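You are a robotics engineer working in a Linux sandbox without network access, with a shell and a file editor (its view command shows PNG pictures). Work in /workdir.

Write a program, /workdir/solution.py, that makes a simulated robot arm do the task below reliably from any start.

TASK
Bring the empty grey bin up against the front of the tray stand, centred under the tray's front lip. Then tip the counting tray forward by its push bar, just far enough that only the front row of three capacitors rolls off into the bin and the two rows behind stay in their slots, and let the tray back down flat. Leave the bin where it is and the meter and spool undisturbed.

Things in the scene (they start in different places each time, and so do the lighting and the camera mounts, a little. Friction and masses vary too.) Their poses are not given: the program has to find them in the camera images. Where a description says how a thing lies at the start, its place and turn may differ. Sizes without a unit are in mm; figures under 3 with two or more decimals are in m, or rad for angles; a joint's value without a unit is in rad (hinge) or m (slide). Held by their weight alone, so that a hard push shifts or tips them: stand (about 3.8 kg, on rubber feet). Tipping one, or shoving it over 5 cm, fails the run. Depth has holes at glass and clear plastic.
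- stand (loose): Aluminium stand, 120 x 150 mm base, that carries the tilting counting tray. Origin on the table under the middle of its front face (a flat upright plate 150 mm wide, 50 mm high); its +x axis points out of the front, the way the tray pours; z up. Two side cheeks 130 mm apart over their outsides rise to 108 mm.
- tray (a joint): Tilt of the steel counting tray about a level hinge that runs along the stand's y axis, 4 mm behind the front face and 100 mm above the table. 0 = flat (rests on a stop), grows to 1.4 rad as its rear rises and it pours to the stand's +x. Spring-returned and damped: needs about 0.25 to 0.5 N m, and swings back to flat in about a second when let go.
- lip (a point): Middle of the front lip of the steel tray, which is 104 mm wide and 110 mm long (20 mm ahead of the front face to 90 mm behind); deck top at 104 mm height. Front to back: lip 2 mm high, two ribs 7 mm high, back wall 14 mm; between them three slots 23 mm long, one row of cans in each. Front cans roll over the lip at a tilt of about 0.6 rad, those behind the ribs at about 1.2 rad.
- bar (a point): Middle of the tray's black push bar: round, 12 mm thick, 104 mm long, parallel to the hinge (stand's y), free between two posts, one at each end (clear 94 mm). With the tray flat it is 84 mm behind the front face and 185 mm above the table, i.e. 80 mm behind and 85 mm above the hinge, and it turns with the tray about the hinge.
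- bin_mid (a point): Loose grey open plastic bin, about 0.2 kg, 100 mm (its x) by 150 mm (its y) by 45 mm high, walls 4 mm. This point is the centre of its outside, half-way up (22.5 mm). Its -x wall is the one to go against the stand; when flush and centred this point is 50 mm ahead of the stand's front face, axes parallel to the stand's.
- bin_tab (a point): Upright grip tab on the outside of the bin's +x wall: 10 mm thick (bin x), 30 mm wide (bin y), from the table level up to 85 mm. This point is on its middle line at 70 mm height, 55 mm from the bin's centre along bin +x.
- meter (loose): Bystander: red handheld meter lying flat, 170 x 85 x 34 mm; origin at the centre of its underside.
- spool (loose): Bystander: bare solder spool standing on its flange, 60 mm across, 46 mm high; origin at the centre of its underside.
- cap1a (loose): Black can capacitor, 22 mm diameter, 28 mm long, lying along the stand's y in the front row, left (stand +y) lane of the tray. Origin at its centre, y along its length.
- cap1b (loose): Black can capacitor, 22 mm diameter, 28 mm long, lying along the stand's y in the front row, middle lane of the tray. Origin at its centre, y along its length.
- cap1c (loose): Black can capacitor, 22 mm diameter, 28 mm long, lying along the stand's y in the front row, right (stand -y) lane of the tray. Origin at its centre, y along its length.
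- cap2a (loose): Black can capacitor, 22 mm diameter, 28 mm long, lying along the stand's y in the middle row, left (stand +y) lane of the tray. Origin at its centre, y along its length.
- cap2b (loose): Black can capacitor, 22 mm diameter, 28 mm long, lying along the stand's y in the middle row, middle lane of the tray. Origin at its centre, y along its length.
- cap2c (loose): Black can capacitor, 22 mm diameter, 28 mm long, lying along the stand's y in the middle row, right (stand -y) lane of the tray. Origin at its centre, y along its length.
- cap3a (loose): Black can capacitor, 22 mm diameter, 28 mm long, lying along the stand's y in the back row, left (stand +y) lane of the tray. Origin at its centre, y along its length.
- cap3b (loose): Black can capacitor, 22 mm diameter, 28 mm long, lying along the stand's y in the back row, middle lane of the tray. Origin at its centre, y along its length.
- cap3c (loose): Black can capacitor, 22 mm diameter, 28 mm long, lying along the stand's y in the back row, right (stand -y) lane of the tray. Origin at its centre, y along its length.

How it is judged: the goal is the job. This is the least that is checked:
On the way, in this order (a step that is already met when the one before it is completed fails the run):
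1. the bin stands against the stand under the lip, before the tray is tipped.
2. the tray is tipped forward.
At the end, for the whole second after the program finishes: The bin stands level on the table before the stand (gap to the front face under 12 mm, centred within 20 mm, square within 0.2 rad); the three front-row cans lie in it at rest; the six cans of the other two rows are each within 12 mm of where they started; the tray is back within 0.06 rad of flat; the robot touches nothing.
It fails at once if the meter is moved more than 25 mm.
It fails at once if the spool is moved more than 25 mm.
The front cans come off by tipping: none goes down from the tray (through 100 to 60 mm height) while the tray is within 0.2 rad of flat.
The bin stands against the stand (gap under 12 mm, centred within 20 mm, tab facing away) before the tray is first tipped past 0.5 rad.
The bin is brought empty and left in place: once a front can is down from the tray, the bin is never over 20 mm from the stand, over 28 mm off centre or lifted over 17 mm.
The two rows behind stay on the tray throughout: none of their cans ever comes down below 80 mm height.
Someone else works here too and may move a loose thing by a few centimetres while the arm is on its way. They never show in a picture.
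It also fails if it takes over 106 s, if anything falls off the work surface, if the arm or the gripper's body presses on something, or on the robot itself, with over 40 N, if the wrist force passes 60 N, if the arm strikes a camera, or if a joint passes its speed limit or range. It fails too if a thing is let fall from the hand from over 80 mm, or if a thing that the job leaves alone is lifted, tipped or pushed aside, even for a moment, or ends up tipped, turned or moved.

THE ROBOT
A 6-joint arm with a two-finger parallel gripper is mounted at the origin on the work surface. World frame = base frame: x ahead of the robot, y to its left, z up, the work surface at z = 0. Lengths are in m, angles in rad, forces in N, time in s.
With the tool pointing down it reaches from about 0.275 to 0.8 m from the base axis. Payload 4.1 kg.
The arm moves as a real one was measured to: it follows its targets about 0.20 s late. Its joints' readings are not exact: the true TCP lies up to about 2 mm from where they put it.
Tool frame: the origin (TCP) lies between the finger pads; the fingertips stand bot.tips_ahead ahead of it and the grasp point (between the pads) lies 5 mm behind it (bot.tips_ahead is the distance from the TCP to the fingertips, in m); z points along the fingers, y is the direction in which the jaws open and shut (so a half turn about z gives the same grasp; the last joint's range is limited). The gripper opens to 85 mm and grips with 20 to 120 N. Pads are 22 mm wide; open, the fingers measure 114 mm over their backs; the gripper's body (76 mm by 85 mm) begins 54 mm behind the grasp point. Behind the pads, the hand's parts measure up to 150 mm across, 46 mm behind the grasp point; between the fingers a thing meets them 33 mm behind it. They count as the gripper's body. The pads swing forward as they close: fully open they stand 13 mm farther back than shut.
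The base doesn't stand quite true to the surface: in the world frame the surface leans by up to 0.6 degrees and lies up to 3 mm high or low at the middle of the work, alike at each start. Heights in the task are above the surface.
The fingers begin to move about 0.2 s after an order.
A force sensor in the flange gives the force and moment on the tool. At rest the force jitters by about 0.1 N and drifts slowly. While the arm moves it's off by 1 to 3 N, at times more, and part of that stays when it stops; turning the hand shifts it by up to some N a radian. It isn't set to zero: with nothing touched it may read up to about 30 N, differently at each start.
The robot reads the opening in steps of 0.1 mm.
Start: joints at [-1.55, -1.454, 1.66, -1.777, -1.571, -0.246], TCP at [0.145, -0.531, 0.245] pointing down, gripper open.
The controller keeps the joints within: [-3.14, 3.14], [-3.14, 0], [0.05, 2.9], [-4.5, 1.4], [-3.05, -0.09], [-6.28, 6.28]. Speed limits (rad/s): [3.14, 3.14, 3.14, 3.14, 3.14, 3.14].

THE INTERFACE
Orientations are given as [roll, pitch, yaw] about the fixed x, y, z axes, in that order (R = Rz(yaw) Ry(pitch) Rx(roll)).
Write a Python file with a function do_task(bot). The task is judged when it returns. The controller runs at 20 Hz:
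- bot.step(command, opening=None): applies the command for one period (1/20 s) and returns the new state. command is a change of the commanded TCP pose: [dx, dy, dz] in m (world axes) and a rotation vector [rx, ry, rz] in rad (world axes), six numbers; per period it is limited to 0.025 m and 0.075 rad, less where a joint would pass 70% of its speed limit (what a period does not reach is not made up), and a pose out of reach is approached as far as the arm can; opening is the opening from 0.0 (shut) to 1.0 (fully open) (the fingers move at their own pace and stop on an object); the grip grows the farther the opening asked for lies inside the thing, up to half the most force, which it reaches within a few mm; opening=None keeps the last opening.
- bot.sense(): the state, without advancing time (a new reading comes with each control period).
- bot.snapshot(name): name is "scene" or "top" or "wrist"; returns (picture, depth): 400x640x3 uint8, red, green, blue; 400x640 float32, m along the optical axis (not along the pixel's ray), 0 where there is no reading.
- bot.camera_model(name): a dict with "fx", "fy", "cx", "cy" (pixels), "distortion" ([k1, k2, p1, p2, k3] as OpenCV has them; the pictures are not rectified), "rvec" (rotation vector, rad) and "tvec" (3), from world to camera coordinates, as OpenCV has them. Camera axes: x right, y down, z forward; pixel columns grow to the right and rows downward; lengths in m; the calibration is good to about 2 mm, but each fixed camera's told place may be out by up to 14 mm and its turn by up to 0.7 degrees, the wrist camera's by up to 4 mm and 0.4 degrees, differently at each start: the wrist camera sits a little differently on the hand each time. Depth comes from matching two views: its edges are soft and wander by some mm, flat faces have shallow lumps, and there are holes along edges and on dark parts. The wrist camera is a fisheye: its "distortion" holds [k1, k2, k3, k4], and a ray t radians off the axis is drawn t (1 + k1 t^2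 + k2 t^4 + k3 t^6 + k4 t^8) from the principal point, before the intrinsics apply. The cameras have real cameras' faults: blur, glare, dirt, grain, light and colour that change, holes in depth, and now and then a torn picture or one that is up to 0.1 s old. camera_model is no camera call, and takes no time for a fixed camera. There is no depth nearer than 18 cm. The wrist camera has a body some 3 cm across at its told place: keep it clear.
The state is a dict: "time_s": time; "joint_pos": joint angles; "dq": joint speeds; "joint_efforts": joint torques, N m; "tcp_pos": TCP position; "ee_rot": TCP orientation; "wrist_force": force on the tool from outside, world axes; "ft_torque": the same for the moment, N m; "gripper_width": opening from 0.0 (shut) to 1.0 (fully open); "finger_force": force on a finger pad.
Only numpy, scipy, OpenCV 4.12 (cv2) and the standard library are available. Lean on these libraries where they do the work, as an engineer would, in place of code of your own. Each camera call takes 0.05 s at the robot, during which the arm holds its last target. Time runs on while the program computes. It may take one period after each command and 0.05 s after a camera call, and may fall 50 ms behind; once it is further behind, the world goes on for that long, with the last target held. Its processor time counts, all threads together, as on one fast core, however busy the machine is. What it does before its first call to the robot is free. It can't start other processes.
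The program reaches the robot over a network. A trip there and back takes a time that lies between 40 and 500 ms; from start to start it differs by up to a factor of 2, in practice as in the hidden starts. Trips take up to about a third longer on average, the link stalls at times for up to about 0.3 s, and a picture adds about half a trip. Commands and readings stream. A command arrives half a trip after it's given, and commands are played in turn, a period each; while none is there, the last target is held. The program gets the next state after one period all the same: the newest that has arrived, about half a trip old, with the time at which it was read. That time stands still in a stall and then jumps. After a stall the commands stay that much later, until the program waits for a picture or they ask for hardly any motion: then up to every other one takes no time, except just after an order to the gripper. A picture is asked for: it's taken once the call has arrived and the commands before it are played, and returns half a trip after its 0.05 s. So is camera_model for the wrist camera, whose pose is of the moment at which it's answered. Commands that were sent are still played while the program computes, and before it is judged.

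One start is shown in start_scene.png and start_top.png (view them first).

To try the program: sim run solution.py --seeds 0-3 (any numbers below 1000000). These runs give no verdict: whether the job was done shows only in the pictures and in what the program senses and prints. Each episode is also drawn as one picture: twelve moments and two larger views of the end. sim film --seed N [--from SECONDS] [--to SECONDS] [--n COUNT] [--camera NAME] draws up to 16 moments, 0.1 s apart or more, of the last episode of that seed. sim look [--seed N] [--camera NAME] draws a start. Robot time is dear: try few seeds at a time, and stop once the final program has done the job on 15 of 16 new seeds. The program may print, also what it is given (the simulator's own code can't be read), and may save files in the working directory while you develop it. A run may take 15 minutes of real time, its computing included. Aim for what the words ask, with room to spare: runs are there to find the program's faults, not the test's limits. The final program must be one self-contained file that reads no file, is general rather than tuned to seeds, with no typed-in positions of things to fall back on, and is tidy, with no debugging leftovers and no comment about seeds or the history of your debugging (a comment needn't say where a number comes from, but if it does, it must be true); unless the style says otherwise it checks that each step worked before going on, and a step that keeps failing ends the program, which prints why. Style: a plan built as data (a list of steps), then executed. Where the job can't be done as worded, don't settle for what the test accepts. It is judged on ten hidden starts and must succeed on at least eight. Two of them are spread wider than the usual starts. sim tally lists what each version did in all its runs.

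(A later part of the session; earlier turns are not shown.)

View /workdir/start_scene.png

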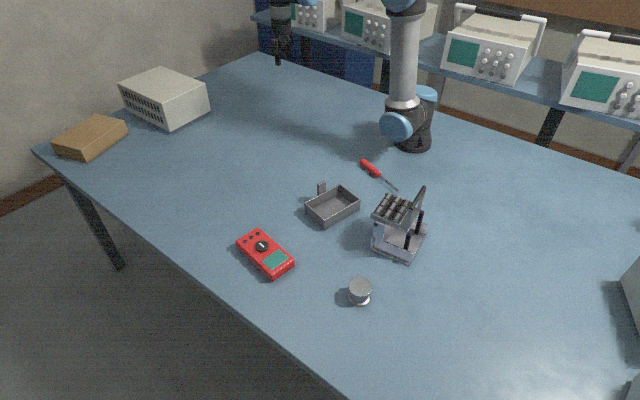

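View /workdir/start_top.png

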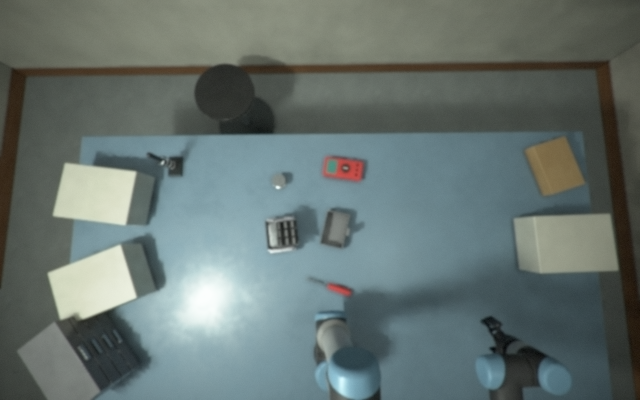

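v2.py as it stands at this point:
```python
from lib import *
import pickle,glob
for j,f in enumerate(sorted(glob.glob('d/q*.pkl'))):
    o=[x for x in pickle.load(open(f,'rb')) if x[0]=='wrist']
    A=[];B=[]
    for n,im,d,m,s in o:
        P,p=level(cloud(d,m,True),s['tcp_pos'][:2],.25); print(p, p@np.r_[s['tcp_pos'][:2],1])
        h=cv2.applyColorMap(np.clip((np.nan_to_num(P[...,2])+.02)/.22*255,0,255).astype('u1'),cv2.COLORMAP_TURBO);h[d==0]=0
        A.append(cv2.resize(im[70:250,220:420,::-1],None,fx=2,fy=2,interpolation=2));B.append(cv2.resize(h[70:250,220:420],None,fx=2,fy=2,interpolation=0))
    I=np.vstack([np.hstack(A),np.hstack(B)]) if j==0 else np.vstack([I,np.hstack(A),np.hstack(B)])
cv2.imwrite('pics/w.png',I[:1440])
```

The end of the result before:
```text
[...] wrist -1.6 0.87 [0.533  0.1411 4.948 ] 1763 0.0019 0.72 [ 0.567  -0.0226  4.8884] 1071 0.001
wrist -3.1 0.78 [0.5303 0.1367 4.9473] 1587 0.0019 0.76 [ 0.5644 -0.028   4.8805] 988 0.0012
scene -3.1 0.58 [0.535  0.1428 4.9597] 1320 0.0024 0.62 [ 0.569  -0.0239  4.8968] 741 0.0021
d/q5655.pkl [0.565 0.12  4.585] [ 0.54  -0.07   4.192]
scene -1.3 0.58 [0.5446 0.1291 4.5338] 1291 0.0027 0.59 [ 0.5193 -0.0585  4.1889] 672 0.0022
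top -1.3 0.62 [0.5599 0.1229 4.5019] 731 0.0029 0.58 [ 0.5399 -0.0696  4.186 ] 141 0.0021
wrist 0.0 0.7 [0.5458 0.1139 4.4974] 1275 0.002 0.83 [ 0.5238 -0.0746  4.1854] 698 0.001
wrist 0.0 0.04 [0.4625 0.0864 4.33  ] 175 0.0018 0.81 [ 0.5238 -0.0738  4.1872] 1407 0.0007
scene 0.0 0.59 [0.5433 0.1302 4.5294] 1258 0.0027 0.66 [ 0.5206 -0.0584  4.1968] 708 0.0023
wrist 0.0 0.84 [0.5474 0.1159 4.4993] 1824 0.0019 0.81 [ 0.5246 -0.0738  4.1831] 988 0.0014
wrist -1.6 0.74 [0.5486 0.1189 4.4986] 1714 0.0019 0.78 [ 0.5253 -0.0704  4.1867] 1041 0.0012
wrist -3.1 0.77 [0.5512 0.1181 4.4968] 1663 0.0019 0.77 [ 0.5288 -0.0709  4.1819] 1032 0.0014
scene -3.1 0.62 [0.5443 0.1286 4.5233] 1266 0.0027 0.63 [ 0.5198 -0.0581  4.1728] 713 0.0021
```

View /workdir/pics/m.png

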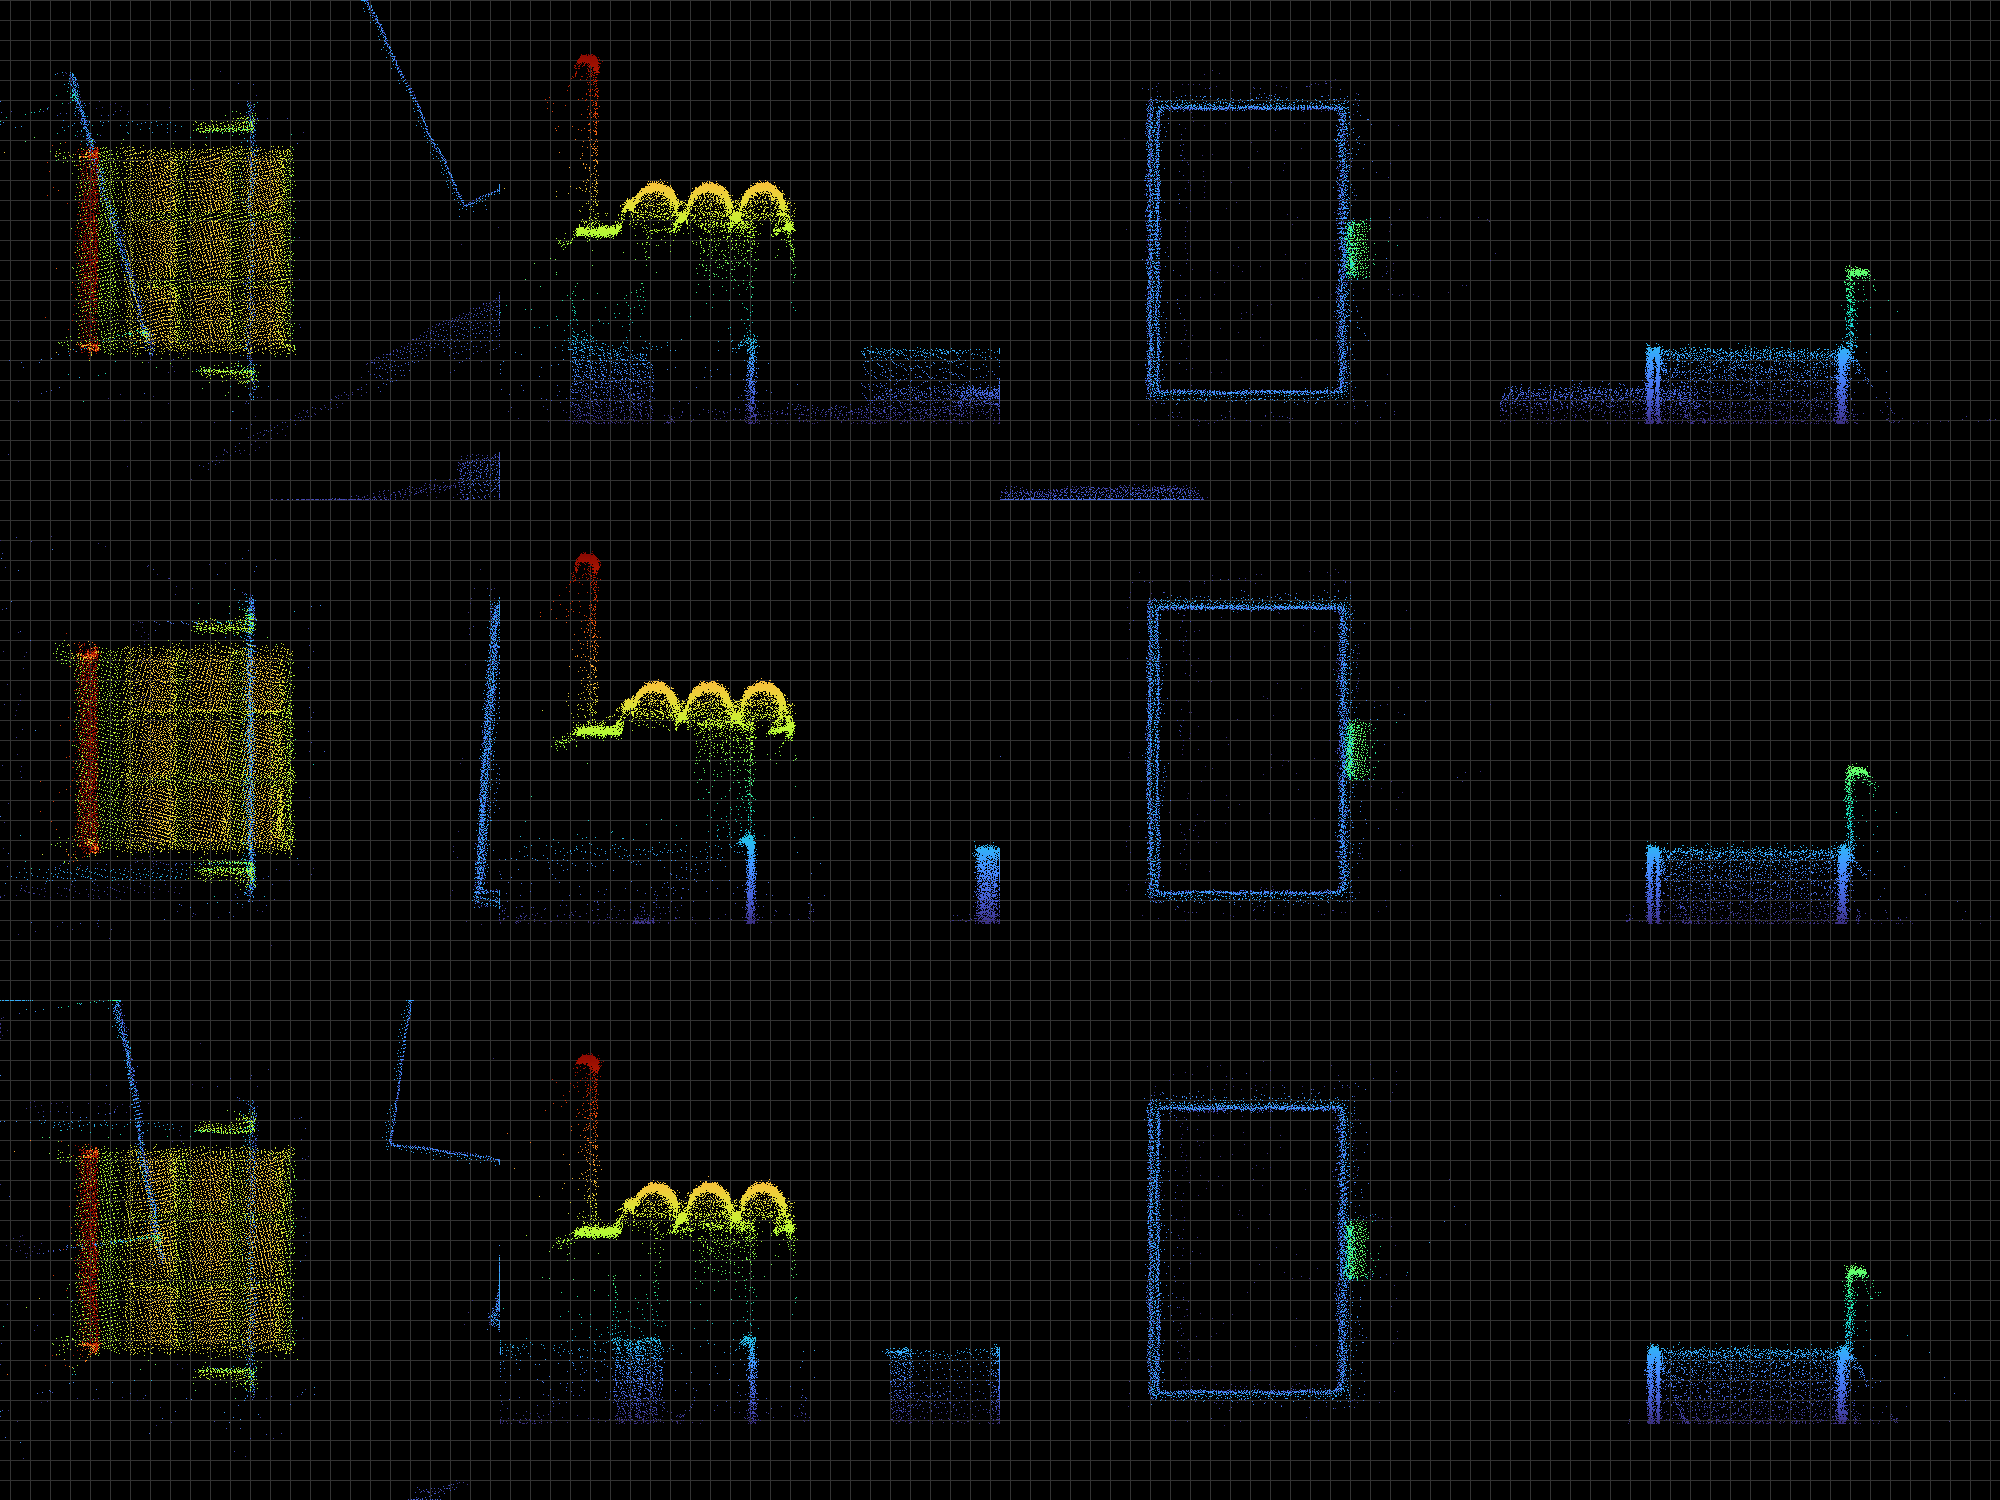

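```bash
cd /workdir; cat > solution.py <<'E'
"""Dock the bin against the tray stand, then tip the front row of capacitors into it.

The job is the list PLAN at the end of this file. Every step checks its own result and raises
StepFailed otherwise; do_task then backs off and resumes at the step that the plan names.
A pose on the table is the array (x, y, yaw). Units are m, rad, N and s unless marked mm.
"""
from collections import Counter, namedtuple

import cv2
import numpy as np
from scipy import ndimage
from scipy.optimize import least_squares
from scipy.spatial.transform import Rotation

# Robot
RATE = 20
FULL_OPENING = 0.085
FINGER_HALF_WIDTH = 0.011
WORK_CENTRE = np.array([0.55, 0.0])     # middle of the reachable table ahead of the robot
WORK_HALF = 0.55
TRAVEL_Z = 0.275                        # clears the bar and keeps it in the wrist's depth range

# Things, in their own frames
HINGE = np.array([-0.004, 0.0, 0.100])
BAR = np.array([-0.084, 0.0, 0.185])
BAR_RADIUS = 0.006
ROWS_MM = (6, -20, -46)                 # can centres along the stand's x, front row first
LANES_MM = (32, 0, -32)
CAN_VOLUME = 11.5e-6                    # as seen from above, with the space hidden under it
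BIN_HALF_DEPTH = 0.050
TAB_X = 0.055
TAB_THICKNESS = 0.010

# Strategy
HOVER_Z = 0.150
GRIP_Z = 0.069
GRIP_OPENING = 0.045
CARRY_LIFT = 0.045
SLIDE_LIFT = 0.004
STANDOFF = 0.035
BAR_CLEARANCE = 0.014
TILTS = (0.80, 0.92, 1.02)              # the next one is used only if a front can stays behind
TILT_SPEED = 0.22
MOVED = 0.007                           # a larger shift between two looks means it was moved
MAX_FAILURES = 3                        # of any one step
LAST_RETRY_TIME = 85.0


class StepFailed(Exception):
    """A step did not work; it may be tried again."""


class JobLost(Exception):
    """Trying again cannot help."""


def require(condition, reason):
    if not condition:
        raise StepFailed(reason)


# ---------------------------------------------------------------- geometry

def wrap(angle, period=2 * np.pi):
    return (angle + period / 2) % period - period / 2


def turn(yaw):
    return Rotation.from_rotvec([0, 0, yaw]).as_matrix()


def to_world(pose, point):
    return turn(pose[2]) @ point + [pose[0], pose[1], 0]


def to_local(pose, points):
    return (points - np.array([pose[0], pose[1], 0])) @ turn(pose[2])


def shifted(a, b):
    """Whether two poses of a thing differ by more than the cameras' noise."""
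    return np.hypot(*(a - b)[:2]) > MOVED or abs(wrap(a[2] - b[2])) > 0.08


def tray_turn(tilt):
    return Rotation.from_rotvec([0, tilt, 0]).as_matrix()


Part = namedtuple("Part", "centre half radius")
Band = namedtuple("Band", "low high parts")
Model = namedtuple("Model", "name parts bands fit_above")


def part(x0, x1, y0, y1, z0, z1, radius=0):
    """A box in mm; radius rounds its edges along y, which can make it a cylinder."""
    low, high = np.array([x0, y0, z0]) / 1e3, np.array([x1, y1, z1]) / 1e3
    return Part((low + high) / 2, (high - low) / 2, radius / 1e3)


def surface_distance(parts, points):
    """Signed distance from each point to the union of the parts."""
    def combine(a, b):
        return np.hypot(np.maximum(a, 0), np.maximum(b, 0)) + np.minimum(np.maximum(a, b), 0)

    distances = []
    for centre, half, radius in parts:
        x, y, z = (np.abs(points - centre) - half).T
        distances.append(combine(combine(x + radius, z + radius) - radius, y))
    return np.min(distances, axis=0)


DECK = part(-90, 20, -52, 52, 100, 104)
PUSH_BAR = part(-90, -78, -52, 52, 179, 191, radius=6)
POSTS = [part(-88, -80, y, y + 5, 104, 185) for y in (-52, 47)]
CHEEKS = [part(-28, 0, y, y + 8, 0, 108) for y in (-65, 57)]
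CAN_ROWS = [part(x - 11, x + 11, -46, 46, 104, 126, radius=11) for x in ROWS_MM]
WALLS = ([part(x, x + 4, -75, 75, 0, 45) for x in (-50, 46)]
         + [part(-50, 50, y, y + 4, 0, 45) for y in (-75, 71)])
TAB = part(50, 60, -15, 15, 0, 85)

STAND = Model("stand", [DECK, PUSH_BAR] + POSTS + CHEEKS + CAN_ROWS,
              [Band(0.095, 0.135, [DECK]), Band(0.165, 0.205, [PUSH_BAR])], fit_above=0.060)
BIN = Model("bin", WALLS + [TAB],
            [Band(0.014, 0.052, WALLS), Band(0.055, 0.095, [TAB])], fit_above=0.028)


# ---------------------------------------------------------------- perception

CELL = 0.005
TEMPLATE_CELLS = 27
MIN_MATCH = 0.28


def pixel_rays(camera, shape, fisheye):
    """The ray of each pixel, scaled to unit depth."""
    v, u = np.indices(shape)
    xy = np.dstack([(u - camera["cx"]) / camera["fx"], (v - camera["cy"]) / camera["fy"]])
    xy = xy.reshape(-1, 1, 2)
    distortion = np.asarray(camera["distortion"], float)
    if fisheye:
        usable = np.linalg.norm(xy, axis=2) < 1.4
        xy = cv2.fisheye.undistortPoints(xy, np.eye(3), distortion)
        xy[~usable] = np.nan
    else:
        xy = cv2.undistortPoints(xy, np.eye(3), distortion)
    return np.c_[xy[:, 0], np.ones(len(xy))]


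def above_table(points, centre):
    """The points with z as height over the table, and the table's world z at centre."""
    near = points[(np.hypot(*(points[:, :2] - centre).T) < 0.3) & (abs(points[:, 2]) < 0.05)][::3]
    require(len(near) > 300, "too little of the table is in view")
    basis = np.c_[near[:, :2] - centre, np.ones(len(near))]
    plane = np.array([0, 0, np.median(near[:, 2])])
    for tolerance in (0.015, 0.008, 0.005):
        flat = abs(near[:, 2] - basis @ plane) < tolerance
        plane = np.linalg.lstsq(basis[flat], near[flat, 2], rcond=None)[0]
    height = points[:, 2] - (points[:, :2] - centre) @ plane[:2] - plane[2]
    return np.c_[points[:, :2], height], plane[2]


def search(model, points, centre, half, yaws):
    """The pose at which the model's outline best matches the points, height band by band."""
    n = int(half / CELL)
    cells = np.round((points[:, :2] - centre) / CELL).astype(int) + n
    inside = ((cells >= 0) & (cells <= 2 * n)).all(axis=1)
    occupied = np.zeros((2 * n + 1, 2 * n + 1, len(model.bands)), np.float32)
    for k, band in enumerate(model.bands):
        i, j = cells[inside & (points[:, 2] > band.low) & (points[:, 2] < band.high)].T
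        occupied[i, j, k] = 1

    grid = np.moveaxis(np.indices((2 * TEMPLATE_CELLS + 1,) * 2) - TEMPLATE_CELLS, 0, -1) * CELL
    best_score, best_pose = -np.inf, None
    for yaw in yaws:
        xy = grid @ turn(yaw)[:2, :2]
        layers = []
        for band in model.bands:
            d = np.min([(abs(xy - p.centre[:2]) - p.half[:2]).max(axis=2) for p in band.parts], 0)
            solid, free = np.clip(1 - d / CELL, 0, 1), (d > 0.007) & (d < 0.025)
            layers.append((solid / solid.sum() - free / free.sum()) / len(model.bands))
        scores = cv2.matchTemplate(occupied, np.dstack(layers).astype(np.float32), cv2.TM_CCORR)
        _, score, _, (j, i) = cv2.minMaxLoc(scores)
        if score > best_score:
            offset = (np.array([i, j]) + TEMPLATE_CELLS - n) * CELL
            best_score, best_pose = score, np.r_[centre + offset, yaw]
    require(best_score > MIN_MATCH, f"the {model.name} was not seen (match {best_score:.2f})")
    return best_pose


def refine(model, points, pose):
    """Fit the model's surface to the points near it."""
    points = points[(points[:, 2] > model.fit_above)
                    & (np.hypot(*(points[:, :2] - pose[:2]).T) < 0.15)]

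    def misfit(candidate, subset):
        return surface_distance(model.parts, to_local(candidate, subset))

    for gate, scale in ((0.012, 0.004), (0.007, 0.0015)):
        near = points[abs(misfit(pose, points)) < gate]
        require(len(near) > 100, f"too few depth readings on the {model.name}")
        pose = least_squares(misfit, pose, args=(near[::len(near) // 2000 + 1],), loss="soft_l1",
                             f_scale=scale, x_scale=[1, 1, 15], max_nfev=15, ftol=1e-4).x
    return pose


def locate(model, points, guess):
    """The model's pose, within several centimetres of the guess."""
    yaws = guess[2] + np.linspace(-0.5, 0.5, 11)
    return refine(model, points, search(model, points, guess[:2], 0.21, yaws))


def without_stand(points, stand):
    x, y, z = to_local(stand, points).T
    return points[~((x > -0.13) & (abs(y) < 0.085) & (x < np.where(z > 0.06, 0.028, 0.002)))]


def tray_tilt(points, stand):
    """The tray's tilt, from the rows behind and the bar."""
    local = to_local(stand, points)
    local = local[(local[:, 2] > 0.09) & (abs(local[:, 1]) < 0.045) & (abs(local[:, 0]) < 0.11)]
    parts = [DECK, PUSH_BAR] + CAN_ROWS
    tilts = np.arange(-0.06, 1.4, 0.02)
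    sample = local[::len(local) // 600 + 1] - HINGE
    costs = [np.minimum(abs(surface_distance(parts, sample @ tray_turn(t) + HINGE)), 0.006).sum()
             for t in tilts]
    return tilts[np.argmin(costs)]


def filled_slots(points, stand):
    """Which places of the flat tray hold a can, as [row][lane]."""
    x, y, z = to_local(stand, points[points[:, 2] > 0.09]).T * 1e3
    filled = np.zeros((len(ROWS_MM), len(LANES_MM)), bool)
    for i, j in np.ndindex(filled.shape):
        heights = z[(abs(x - ROWS_MM[i]) < 7) & (abs(y - LANES_MM[j]) < 12)]
        require(len(heights) >= 8, "a hole in the depth picture hides part of the tray")
        filled[i, j] = np.median(heights) > 115
    return filled


def cans_in_bin(points, bin_pose):
    """How many cans' worth of volume lies on the bin's floor."""
    cell, half = 0.002, np.array([0.043, 0.068])
    local = to_local(bin_pose, points)
    local = local[(abs(local[:, :2]) < half).all(axis=1) & (local[:, 2] < 0.06)]
    require(len(local) > 300, "the bin's floor is not in view")
    heights = np.full(np.round(2 * half / cell).astype(int) + 1, np.nan)
    np.fmax.at(heights, tuple(((local[:, :2] + half) / cell).astype(int).T), local[:, 2])
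    nearest = ndimage.distance_transform_edt(np.isnan(heights), return_distances=False,
                                             return_indices=True)
    heights = heights[tuple(nearest)] - np.percentile(local[:, 2], 30)
    return heights[heights > 0.006].sum() * cell ** 2 / CAN_VOLUME


def docking_error(stand, bin_pose):
    """The bin's gap to the front face, its offset from centre and its skew."""
    x, y, _ = to_local(stand, to_world(bin_pose, np.zeros(3)))
    return x - BIN_HALF_DEPTH, y, wrap(bin_pose[2] - stand[2])


# ---------------------------------------------------------------- robot

class Arm:
    """Moves the downward-pointing tool; pos and yaw are what has been commanded so far."""

    def __init__(self, bot):
        self.bot = bot
        self.state = bot.sense()
        self.pos = np.array(self.state["tcp_pos"], float)
        self.yaw = float(self.state["ee_rot"][2])
        self.force_zero = np.zeros(3)

    @property
    def rotation(self):
        return Rotation.from_euler("xyz", self.state["ee_rot"]).as_matrix()

    @property
    def opening(self):
        return self.state["gripper_width"] * FULL_OPENING

    @property
    def force(self):
        """World force since the last tare. The sensor's offset turns with the tool."""
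        return self.state["wrist_force"] - self.rotation @ self.force_zero

    def command(self, pos, yaw):
        self.state = self.bot.step(np.r_[pos - self.pos, 0, 0, yaw - self.yaw])
        self.pos, self.yaw = np.array(pos, float), yaw

    def wait(self, seconds):
        for _ in range(round(seconds * RATE)):
            self.command(self.pos, self.yaw)

    def tare(self):
        readings = []
        for _ in range(4):
            self.command(self.pos, self.yaw)
            readings.append(self.rotation.T @ self.state["wrist_force"])
        self.force_zero = np.mean(readings, axis=0)

    def arrived(self):
        return (np.linalg.norm(self.state["tcp_pos"] - self.pos) < 0.0006
                and abs(wrap(self.state["ee_rot"][2] - self.yaw)) < 0.004
                and np.abs(self.state["dq"]).max() < 0.02)

    def follow(self, path, stop=None):
        """Play (pos, yaw) waypoints, one a period, and wait for the arm to catch up.

        Once stop(force) holds twice running, go back to where it first held and return True.
        """
        onset = None
        for k in range(len(path) + 2 * RATE):
            self.command(*path[min(k, len(path) - 1)])
            if stop is None or not stop(self.force):
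                onset = None
                if k >= len(path) and self.arrived():
                    return False
            elif onset is None:
                onset = self.state
            else:
                yaw = self.yaw + wrap(onset["ee_rot"][2] - self.yaw)
                self.follow(self.line(onset["tcp_pos"], yaw, 0.3, shortest=0.1))
                return True
        miss = np.linalg.norm(self.state["tcp_pos"] - self.pos)
        self.pos = np.array(self.state["tcp_pos"], float)
        self.yaw += wrap(self.state["ee_rot"][2] - self.yaw)
        require(miss < 0.004, f"the arm stopped {miss * 1e3:.0f} mm from its target")
        return False

    def line(self, pos, yaw, speed, shortest=0.4):
        """Waypoints of a straight move that starts and ends gently; speed is its peak."""
        span, swing = np.asarray(pos) - self.pos, yaw - self.yaw
        seconds = max(1.5 * np.linalg.norm(span) / speed, 1.5 * abs(swing) / 1.2, shortest)
        return [(self.pos + s * span, self.yaw + s * swing) for s in eased(seconds)]

    def move(self, pos, yaw=None, speed=0.3, limit=20.0):
        """A straight move that must meet no more than limit newtons."""
        path = self.line(pos, self.yaw if yaw is None else yaw, speed)
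        require(not self.follow(path, lambda f: np.linalg.norm(f) > limit),
                "the hand met something on its way")

    def rise(self, z, speed=0.25):
        if self.pos[2] < z - 0.001:
            self.follow(self.line([*self.pos[:2], z], self.yaw, speed))

    def touch(self, direction, reach, speed, threshold):
        """Creep along direction until something pushes back; True if it did."""
        self.tare()
        distances = np.linspace(0, reach, round(reach / speed * RATE) + 1)[1:]
        return self.follow([(self.pos + d * direction, self.yaw) for d in distances],
                           lambda f: -f @ direction > threshold)

    def set_opening(self, width):
        self.state = self.bot.step(np.zeros(6), opening=width / FULL_OPENING)

    def await_opening(self, low, high):
        """Wait for the fingers to rest between low and high; True if they do."""
        history = []
        for _ in range(3 * RATE):
            self.command(self.pos, self.yaw)
            history = history[-5:] + [self.opening]
            if len(history) > 5 and low <= min(history) and max(history) <= high:
                return True
        return False


def eased(seconds):
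    s = np.linspace(0, 1, int(np.ceil(seconds * RATE)) + 1)[1:]
    return s * s * (3 - 2 * s)


class Cameras:
    """Turns depth pictures into world points. The arm must be at rest."""

    def __init__(self, arm):
        self.arm = arm
        self.rays, self.mounts = {}, {}
        for name in ("top", "scene", "wrist"):
            model = arm.bot.camera_model(name)
            rotation = Rotation.from_rotvec(model["rvec"]).as_matrix().T
            origin = -rotation @ model["tvec"]
            if name == "wrist":
                rotation, origin = arm.rotation.T @ rotation, arm.rotation.T @ (origin - arm.pos)
            self.rays[name] = pixel_rays(model, (400, 640), name == "wrist")
            self.mounts[name] = rotation, origin

    def points(self, name, centre):
        depth = self.arm.bot.snapshot(name)[1].ravel()
        rotation, origin = self.mounts[name]
        if name == "wrist":
            tool = self.arm.rotation
            rotation, origin = tool @ rotation, tool @ origin + self.arm.state["tcp_pos"]
        valid = (depth > 0) & np.isfinite(self.rays[name][:, 0])
        return above_table(self.rays[name][valid] * depth[valid, None] @ rotation.T + origin, centre)

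    def tool_position(self, spot, yaw):
        """Where the tool goes, at travel height, to put the wrist camera over spot."""
        offset = turn(yaw) @ (self.mounts["wrist"][1] * [1, -1, -1])
        return np.r_[(spot - offset)[:2], TRAVEL_Z]


def repeated(measure, tries=3):
    """The result of a measurement, which is repeated when its picture was no good."""
    for _ in range(tries - 1):
        try:
            return measure()
        except StepFailed:
            pass
    return measure()


# ---------------------------------------------------------------- the job

class Job:
    """What is known about the scene, and the steps that change it."""

    def __init__(self, bot):
        self.arm = Arm(bot)
        self.cameras = Cameras(self.arm)
        self.stand = self.bin = None
        self.stand_in_scene = None      # the stand as the scene camera last saw it
        self.table_z = 0.0
        self.grip_z = None
        self.grip_turn = None           # tool yaw minus bin yaw while the tab is held
        self.pours = 0

    # Shared moves and looks

    def across(self, pose):
        """The tool yaw that sets the jaws along the pose's x, camera away from the base."""
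        return wrap(pose[2] + np.pi / 2, np.pi)

    def go_to_view(self, spot):
        yaw = self.across(self.stand)
        self.arm.rise(TRAVEL_Z)
        self.arm.move(self.cameras.tool_position(spot, yaw), yaw, speed=0.4)

    def look_at_both(self):
        points, self.table_z = self.cameras.points("wrist", self.stand[:2])
        self.stand = locate(STAND, points, self.stand)
        self.bin = locate(BIN, without_stand(points, self.stand), self.bin)
        return points

    def look_at_bin(self):
        points, table_z = self.cameras.points("wrist", self.bin[:2])
        self.grip_z = table_z + GRIP_Z
        return locate(BIN, without_stand(points, self.stand), self.bin)

    def stand_from_scene(self):
        return locate(STAND, self.cameras.points("scene", self.stand[:2])[0], self.stand)

    def stand_was_moved(self):
        """Watch the stand when the wrist camera is too near, and follow it if it has moved."""
        for _ in range(2):
            seen = repeated(self.stand_from_scene)
            if not shifted(seen, self.stand_in_scene):
                return False
        self.stand = self.stand + seen - self.stand_in_scene
        self.stand_in_scene = seen
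        return True

    def tab_at(self, gap, lift):
        """Tool position and yaw that hold the bin square, gap ahead of the front face."""
        pos = to_world(self.stand, [gap + BIN_HALF_DEPTH + TAB_X, 0, self.grip_z + lift])
        return pos, self.arm.yaw + wrap(self.stand[2] + self.grip_turn - self.arm.yaw)

    def behind_bar(self, tilt, clearance=0.0):
        """Tool position that puts the side of the shut fingers on the bar at this tilt."""
        bar = HINGE + tray_turn(tilt) @ (BAR - HINGE)
        back = BAR_RADIUS + FINGER_HALF_WIDTH + clearance
        return to_world(self.stand, bar + [-back, 0, self.table_z])

    def holding_tab(self):
        return abs(self.arm.opening - TAB_THICKNESS) < 0.004

    def require_docked(self, gap_limit, centre_limit, skew_limit):
        gap, offset, skew = docking_error(self.stand, self.bin)
        report = f"gap {gap * 1e3:.1f} mm, off centre {offset * 1e3:.1f} mm, skew {skew:.3f} rad"
        if abs(gap) > gap_limit or abs(offset) > centre_limit or abs(skew) > skew_limit:
            raise (JobLost if self.pours else StepFailed)("the bin is out of place: " + report)
        return report

    # Steps

    def survey(self):
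        def find(camera):
            points, _ = self.cameras.points(camera, WORK_CENTRE)
            yaws = np.linspace(-np.pi, np.pi, 48, endpoint=False)
            self.stand = search(STAND, points, WORK_CENTRE, WORK_HALF, yaws)
            self.bin = search(BIN, without_stand(points, self.stand), WORK_CENTRE, WORK_HALF, yaws)

        self.arm.tare()
        try:
            find("top")
        except StepFailed:
            find("scene")

    def measure(self):
        self.arm.set_opening(GRIP_OPENING)
        self.go_to_view(to_world(self.stand, [0.05, 0, 0]))
        repeated(self.look_at_both)
        self.stand_in_scene = repeated(self.stand_from_scene)

    def hover_over_tab(self):
        for _ in range(3):
            self.arm.move(to_world(self.bin, [TAB_X, 0, HOVER_Z]), self.across(self.bin), speed=0.25)
            before, self.bin = self.bin, repeated(self.look_at_bin)
            if not shifted(before, self.bin):
                return
        raise StepFailed("the bin does not stay in one place")

    def grip_tab(self):
        self.arm.tare()
        self.arm.move(to_world(self.bin, [TAB_X, 0, self.grip_z]), self.across(self.bin),
                      speed=0.07, limit=8.0)
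        self.arm.set_opening(0.0)
        require(self.arm.await_opening(TAB_THICKNESS - 0.004, TAB_THICKNESS + 0.004),
                f"the fingers closed to {self.arm.opening * 1e3:.1f} mm, not on the tab")
        self.grip_turn = self.arm.yaw - self.bin[2]

    def carry_bin(self):
        self.arm.rise(self.grip_z + CARRY_LIFT, speed=0.1)
        self.stand_was_moved()
        for _ in range(3):
            self.arm.tare()
            self.arm.move(*self.tab_at(STANDOFF, CARRY_LIFT), speed=0.12, limit=10.0)
            self.arm.move(*self.tab_at(STANDOFF, SLIDE_LIFT), speed=0.06, limit=10.0)
            require(self.holding_tab(), "the tab slipped from the fingers")
            if not self.stand_was_moved():
                return
        raise StepFailed("the stand does not stay in one place")

    def dock_bin(self):
        self.arm.tare()
        self.arm.move(*self.tab_at(0.007, SLIDE_LIFT), speed=0.04, limit=8.0)
        inward = turn(self.stand[2]) @ [-1, 0, 0]
        require(self.arm.touch(inward, reach=0.016, speed=0.003, threshold=3.0),
                "the bin did not meet the stand")

    def set_bin_down(self):
        require(self.arm.touch(np.array([0, 0, -1.0]), reach=SLIDE_LIFT + 0.005, speed=0.003,
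                               threshold=2.5), "the bin did not meet the table")
        self.arm.set_opening(GRIP_OPENING)
        require(self.arm.await_opening(GRIP_OPENING - 0.005, FULL_OPENING), "the fingers stay shut")
        self.bin = np.r_[to_world(self.stand, [BIN_HALF_DEPTH, 0, 0])[:2], self.stand[2]]

    def inspect_bin(self):
        self.go_to_view(to_world(self.stand, [0.06, 0, 0]))
        repeated(self.look_at_both)
        self.stand_in_scene = repeated(self.stand_from_scene)
        return self.require_docked(0.006, 0.010, 0.08)

    def reach_behind_bar(self):
        self.arm.set_opening(0.0)
        start = self.behind_bar(0.0, BAR_CLEARANCE)
        self.arm.move([*start[:2], TRAVEL_Z - 0.04], self.arm.yaw + wrap(self.stand[2] - self.arm.yaw))
        require(self.arm.await_opening(0.0, 0.004), "the fingers did not shut")
        require(not self.stand_was_moved(), "the stand has been moved")
        self.arm.tare()
        self.arm.move(start, speed=0.06, limit=7.0)
        require(not shifted(repeated(self.look_at_bin), self.bin), "the bin has been moved")

    def tip_tray(self):
        tilt = TILTS[self.pours]
        self.arm.tare()
        self.arm.move(self.behind_bar(0.0), speed=0.03, limit=12.0)
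        arc = [(self.behind_bar(tilt * s), self.arm.yaw) for s in eased(tilt / TILT_SPEED)]
        blocked = self.arm.follow(arc, lambda f: np.linalg.norm(f) > 12.0)
        self.pours += 1
        require(not blocked, "the tray is too hard to push")
        self.arm.wait(1.0)
        push = -self.arm.force @ turn(self.stand[2])[:, 0]
        return f"to {tilt:.2f} rad, held with {push:.1f} N"

    def lower_tray(self):
        """Go back along the bar's arc from wherever the fingers are, and let go of it."""
        tilts = np.linspace(0, TILTS[-1], 200)
        tilt = min(tilts, key=lambda t: np.linalg.norm(self.behind_bar(t) - self.arm.pos))
        arc = [(self.behind_bar(tilt * (1 - s)), self.arm.yaw) for s in eased(0.3 + 3 * tilt)]
        self.arm.follow(arc)
        self.arm.move(self.behind_bar(0.0, BAR_CLEARANCE), speed=0.05)
        require(np.linalg.norm(self.arm.force) < 5.0, "the fingers are not free of the bar")

    def inspect_result(self):
        def count():
            points = self.look_at_both()
            return (tray_tilt(points, self.stand), filled_slots(points, self.stand),
                    cans_in_bin(points, self.bin))

        self.go_to_view(to_world(self.stand, [0.06, 0, 0]))
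        tilt, slots, in_bin = repeated(count)
        if not slots[1:].all():
            raise JobLost("a can of the rows behind has left its slot")
        if slots[0].any() and self.pours == len(TILTS):
            raise JobLost("the front row does not empty at any safe tilt")
        require(not slots[0].any(), f"{slots[0].sum()} of the front cans stayed on the tray")
        if abs(tilt) > 0.05:
            raise JobLost(f"the tray stays tilted by {tilt:.2f} rad")
        if in_bin < 2.3:
            raise JobLost(f"the bin holds only {in_bin:.1f} cans by volume")
        return f"{in_bin:.1f} cans in the bin by volume, " + self.require_docked(0.010, 0.018, 0.15)

    # Ways of backing off after a failed step

    def stay(self):
        self.arm.wait(0.2)

    def withdraw(self):
        self.arm.rise(TRAVEL_Z)

    def let_go(self):
        """Put the bin down if it is held, and rise clear of it."""
        if self.holding_tab():
            drop = self.arm.pos[2] - self.grip_z - 0.002
            if drop > 0.002:
                self.arm.touch(np.array([0, 0, -1.0]), reach=drop, speed=0.015, threshold=5.0)
            tab = np.r_[self.arm.pos[:2], self.arm.yaw - self.grip_turn]
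            self.bin = np.r_[to_world(tab, [-TAB_X, 0, 0])[:2], tab[2]]
        self.arm.set_opening(GRIP_OPENING)
        self.arm.await_opening(GRIP_OPENING - 0.005, FULL_OPENING)
        self.withdraw()


Step = namedtuple("Step", "name action back_off resume_at")

PLAN = [
    Step("survey", Job.survey, Job.stay, "survey"),
    Step("measure", Job.measure, Job.withdraw, "survey"),
    Step("hover over tab", Job.hover_over_tab, Job.withdraw, "measure"),
    Step("grip tab", Job.grip_tab, Job.let_go, "measure"),
    Step("carry bin", Job.carry_bin, Job.let_go, "measure"),
    Step("dock bin", Job.dock_bin, Job.let_go, "measure"),
    Step("set bin down", Job.set_bin_down, Job.let_go, "inspect bin"),
    Step("inspect bin", Job.inspect_bin, Job.let_go, "hover over tab"),
    Step("reach behind bar", Job.reach_behind_bar, Job.withdraw, "inspect bin"),
    Step("tip tray", Job.tip_tray, Job.lower_tray, "inspect result"),
    Step("lower tray", Job.lower_tray, Job.withdraw, "inspect result"),
    Step("inspect result", Job.inspect_result, Job.stay, "reach behind bar"),
]


def execute(job, plan):
    names = [step.name for step in plan]
    failures = Counter()
    index = 0
    while index < len(plan):
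        step = plan[index]
        try:
            note = step.action(job)
        except StepFailed as reason:
            print(f"{job.arm.state['time_s']:5.1f} s  {step.name} failed: {reason}")
            step.back_off(job)
            failures[step.name] += 1
            if failures[step.name] >= MAX_FAILURES:
                raise JobLost(f"'{step.name}' keeps failing: {reason}")
            if job.arm.state["time_s"] > LAST_RETRY_TIME:
                raise JobLost(f"no time is left to try '{step.name}' again")
            index = names.index(step.resume_at)
        else:
            print(f"{job.arm.state['time_s']:5.1f} s  {step.name}: {note or 'ok'}")
            index += 1


def do_task(bot):
    try:
        execute(Job(bot), PLAN)
    except (JobLost, StepFailed) as reason:
        print(f"Stopped: {reason}")
    else:
        print("Done.")
E
cat > mkdbg.py <<'E'
import sys
s=open('solution.py').read()
s+='''
import pickle
_do=do_task
class Spy:
    def __init__(s,b): s.b=b; s.log=[]; s.snaps=[]; s.tips_ahead=b.tips_ahead
    def sense(s): return s.b.sense()
    def camera_model(s,n): return s.b.camera_model(n)
    def step(s,c,opening=None):
        st=s.b.step(c,opening=opening); s.log.append(st); return st
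    def snapshot(s,n):
        r=s.b.snapshot(n); s.snaps.append((n,r,s.log[-1] if s.log else None)); return r
_pts=Cameras.points; CL=[]
def pts(self,n,c):
    r=_pts(self,n,c); CL.append((n,self.arm.state['time_s'],r[0].astype('f4'))); return r
Cameras.points=pts
_loc=locate
def locate(m,p,g):
    r=_loc(m,p,g); print('     ',CL[-1][0],m.name,r.round(4),'score %.2f'%SC[0]); return r
SC=[0]
def tip(self):
    r=Job.tip_tray(self)
    p,_=self.cameras.points('wrist',self.stand[:2]); print('      tilt seen',tray_tilt(p,self.stand)); return r
PLAN[9]=PLAN[9]._replace(action=tip)
def do_task(bot):
    b=Spy(bot)
    try: _do(b)
    finally: pickle.dump((b.log,b.snaps,CL),open('d/r%d.pkl'%int(abs(b.log[0]['wrist_force'][0])*1000),'wb')); print('saved',int(abs(b.log[0]['wrist_force'][0])*1000))
'''
s=s.replace('    require(best_score > MIN_MATCH','    SC[0]=best_score\n    require(best_score > MIN_MATCH')
open('dbg.py','w').write(s)
E
python3 mkdbg.py; sim run dbg.py --seeds 0-1
```

```text
seed 0: ran (50.72 s, 0.67 s of it while the program computed)
  peaks (forces smoothed over 0.04 s; joint_speed as a share of its limit): {'wrist_N': 21.64, 'joint_speed': 0.43}
  printed:
      0.3 s  survey: ok
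          wrist stand [ 0.4469  0.131  -1.8195] score 0.78
          wrist bin [ 0.4275 -0.077  -1.6558] score 0.70
          scene stand [ 0.442   0.1368 -1.7985] score 0.61
      5.2 s  measure: ok
          wrist bin [ 0.4256 -0.0775 -1.6514] score 0.67
      8.2 s  hover over tab: ok
     11.7 s  grip tab: ok
          scene stand [ 0.4406  0.1369 -1.7999] score 0.62
          scene stand [ 0.4423  0.137  -1.7994] score 0.63
     17.1 s  carry bin: ok
     22.2 s  dock bin: ok
     25.1 s  set bin down: ok
          wrist stand [ 0.4472  0.1309 -1.8134] score 0.71
          wrist bin [ 0.4352  0.0801 -1.8072] score 0.64
          scene stand [ 0.4418  0.1372 -1.802 ] score 0.60
     28.1 s  inspect bin: gap 2.2 mm, off centre 0.5 mm, skew 0.006 rad
          scene stand [ 0.4412  0.1371 -1.8224] score 0.54
          wrist bin [ 0.4371  0.0827 -1.8194] score 0.63
     34.2 s  reach behind bar: ok
          tilt seen 0.7800000000000002
     40.9 s  tip tray: to 0.80 rad, held with 3.3 N
     45.1 s  lower tray: ok
          wrist stand [ 0.4467  0.1306 -1.8152] score 0.79
          wrist bin [ 0.4347  0.0803 -1.8112] score 0.65
     48.9 s  inspect result: 3.7 cans in the bin by volume, gap 1.7 mm, off centre 0.5 mm, skew 0.004 rad
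    Done.
    saved 4091
seed 1: ran (73.65 s, 0.64 s of it while the program computed)
  peaks (forces smoothed over 0.04 s; joint_speed as a share of its limit): {'wrist_N': 17.49, 'joint_speed': 0.44}
  printed:
      0.3 s  survey: ok
          wrist stand [ 0.5281  0.1424 -1.3313] score 0.82
          wrist bin [ 0.5608 -0.0218 -1.3979] score 0.78
          scene stand [ 0.5348  0.1427 -1.3354] score 0.56
      5.5 s  measure: ok
          wrist bin [ 0.5607 -0.0204 -1.3981] score 0.67
      8.4 s  hover over tab: ok
     12.0 s  grip tab: ok
          scene stand [ 0.5347  0.1419 -1.3263] score 0.62
          scene stand [ 0.5355  0.1423 -1.3202] score 0.59
     16.9 s  carry bin: ok
     20.9 s  dock bin: ok
     23.8 s  set bin down: ok
          wrist stand [ 0.529   0.1425 -1.3293] score 0.79
          wrist bin [ 0.5401  0.0916 -1.3272] score 0.65
          scene stand [ 0.5344  0.1422 -1.3266] score 0.58
     26.8 s  inspect bin: gap 2.1 mm, off centre -1.4 mm, skew 0.002 rad
          scene stand [ 0.5352  0.1421 -1.3293] score 0.62
          wrist bin [ 0.5458  0.0907 -1.3251] score 0.46
     32.9 s  reach behind bar: ok
     37.0 s  tip tray failed: the tray is too hard to push
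          wrist stand [ 0.5288  0.1417 -1.3304] score 0.77
          wrist bin [ 0.5405  0.0916 -1.3313] score 0.69
     43.2 s  inspect result failed: 3 of the front cans stayed on the tray
          scene stand [ 0.535   0.1403 -1.3187] score 0.59
          wrist bin [ 0.5458  0.0908 -1.3276] score 0.49
     49.1 s  reach behind bar: ok
     53.3 s  tip tray failed: the tray is too hard to push
          wrist stand [ 0.5293  0.1415 -1.335 ] score 0.80
          wrist bin [ 0.5403  0.0915 -1.3367] score 0.71
     59.6 s  inspect result failed: 3 of the front cans stayed on the tray
          scene stand [ 0.5362  0.1403 -1.2971] score 0.60
          wrist bin [ 0.5459  0.0907 -1.3297] score 0.52
     65.5 s  reach behind bar: ok
     69.8 s  tip tray failed: the tray is too hard to push
    Stopped: 'tip tray' keeps failing: the tray is too hard to push
    saved 999
seed 0 drawn, picture: /workdir/pics/film_13_0.png
seed 1 drawn, picture: /workdir/pics/film_13_1.png
2 run
```

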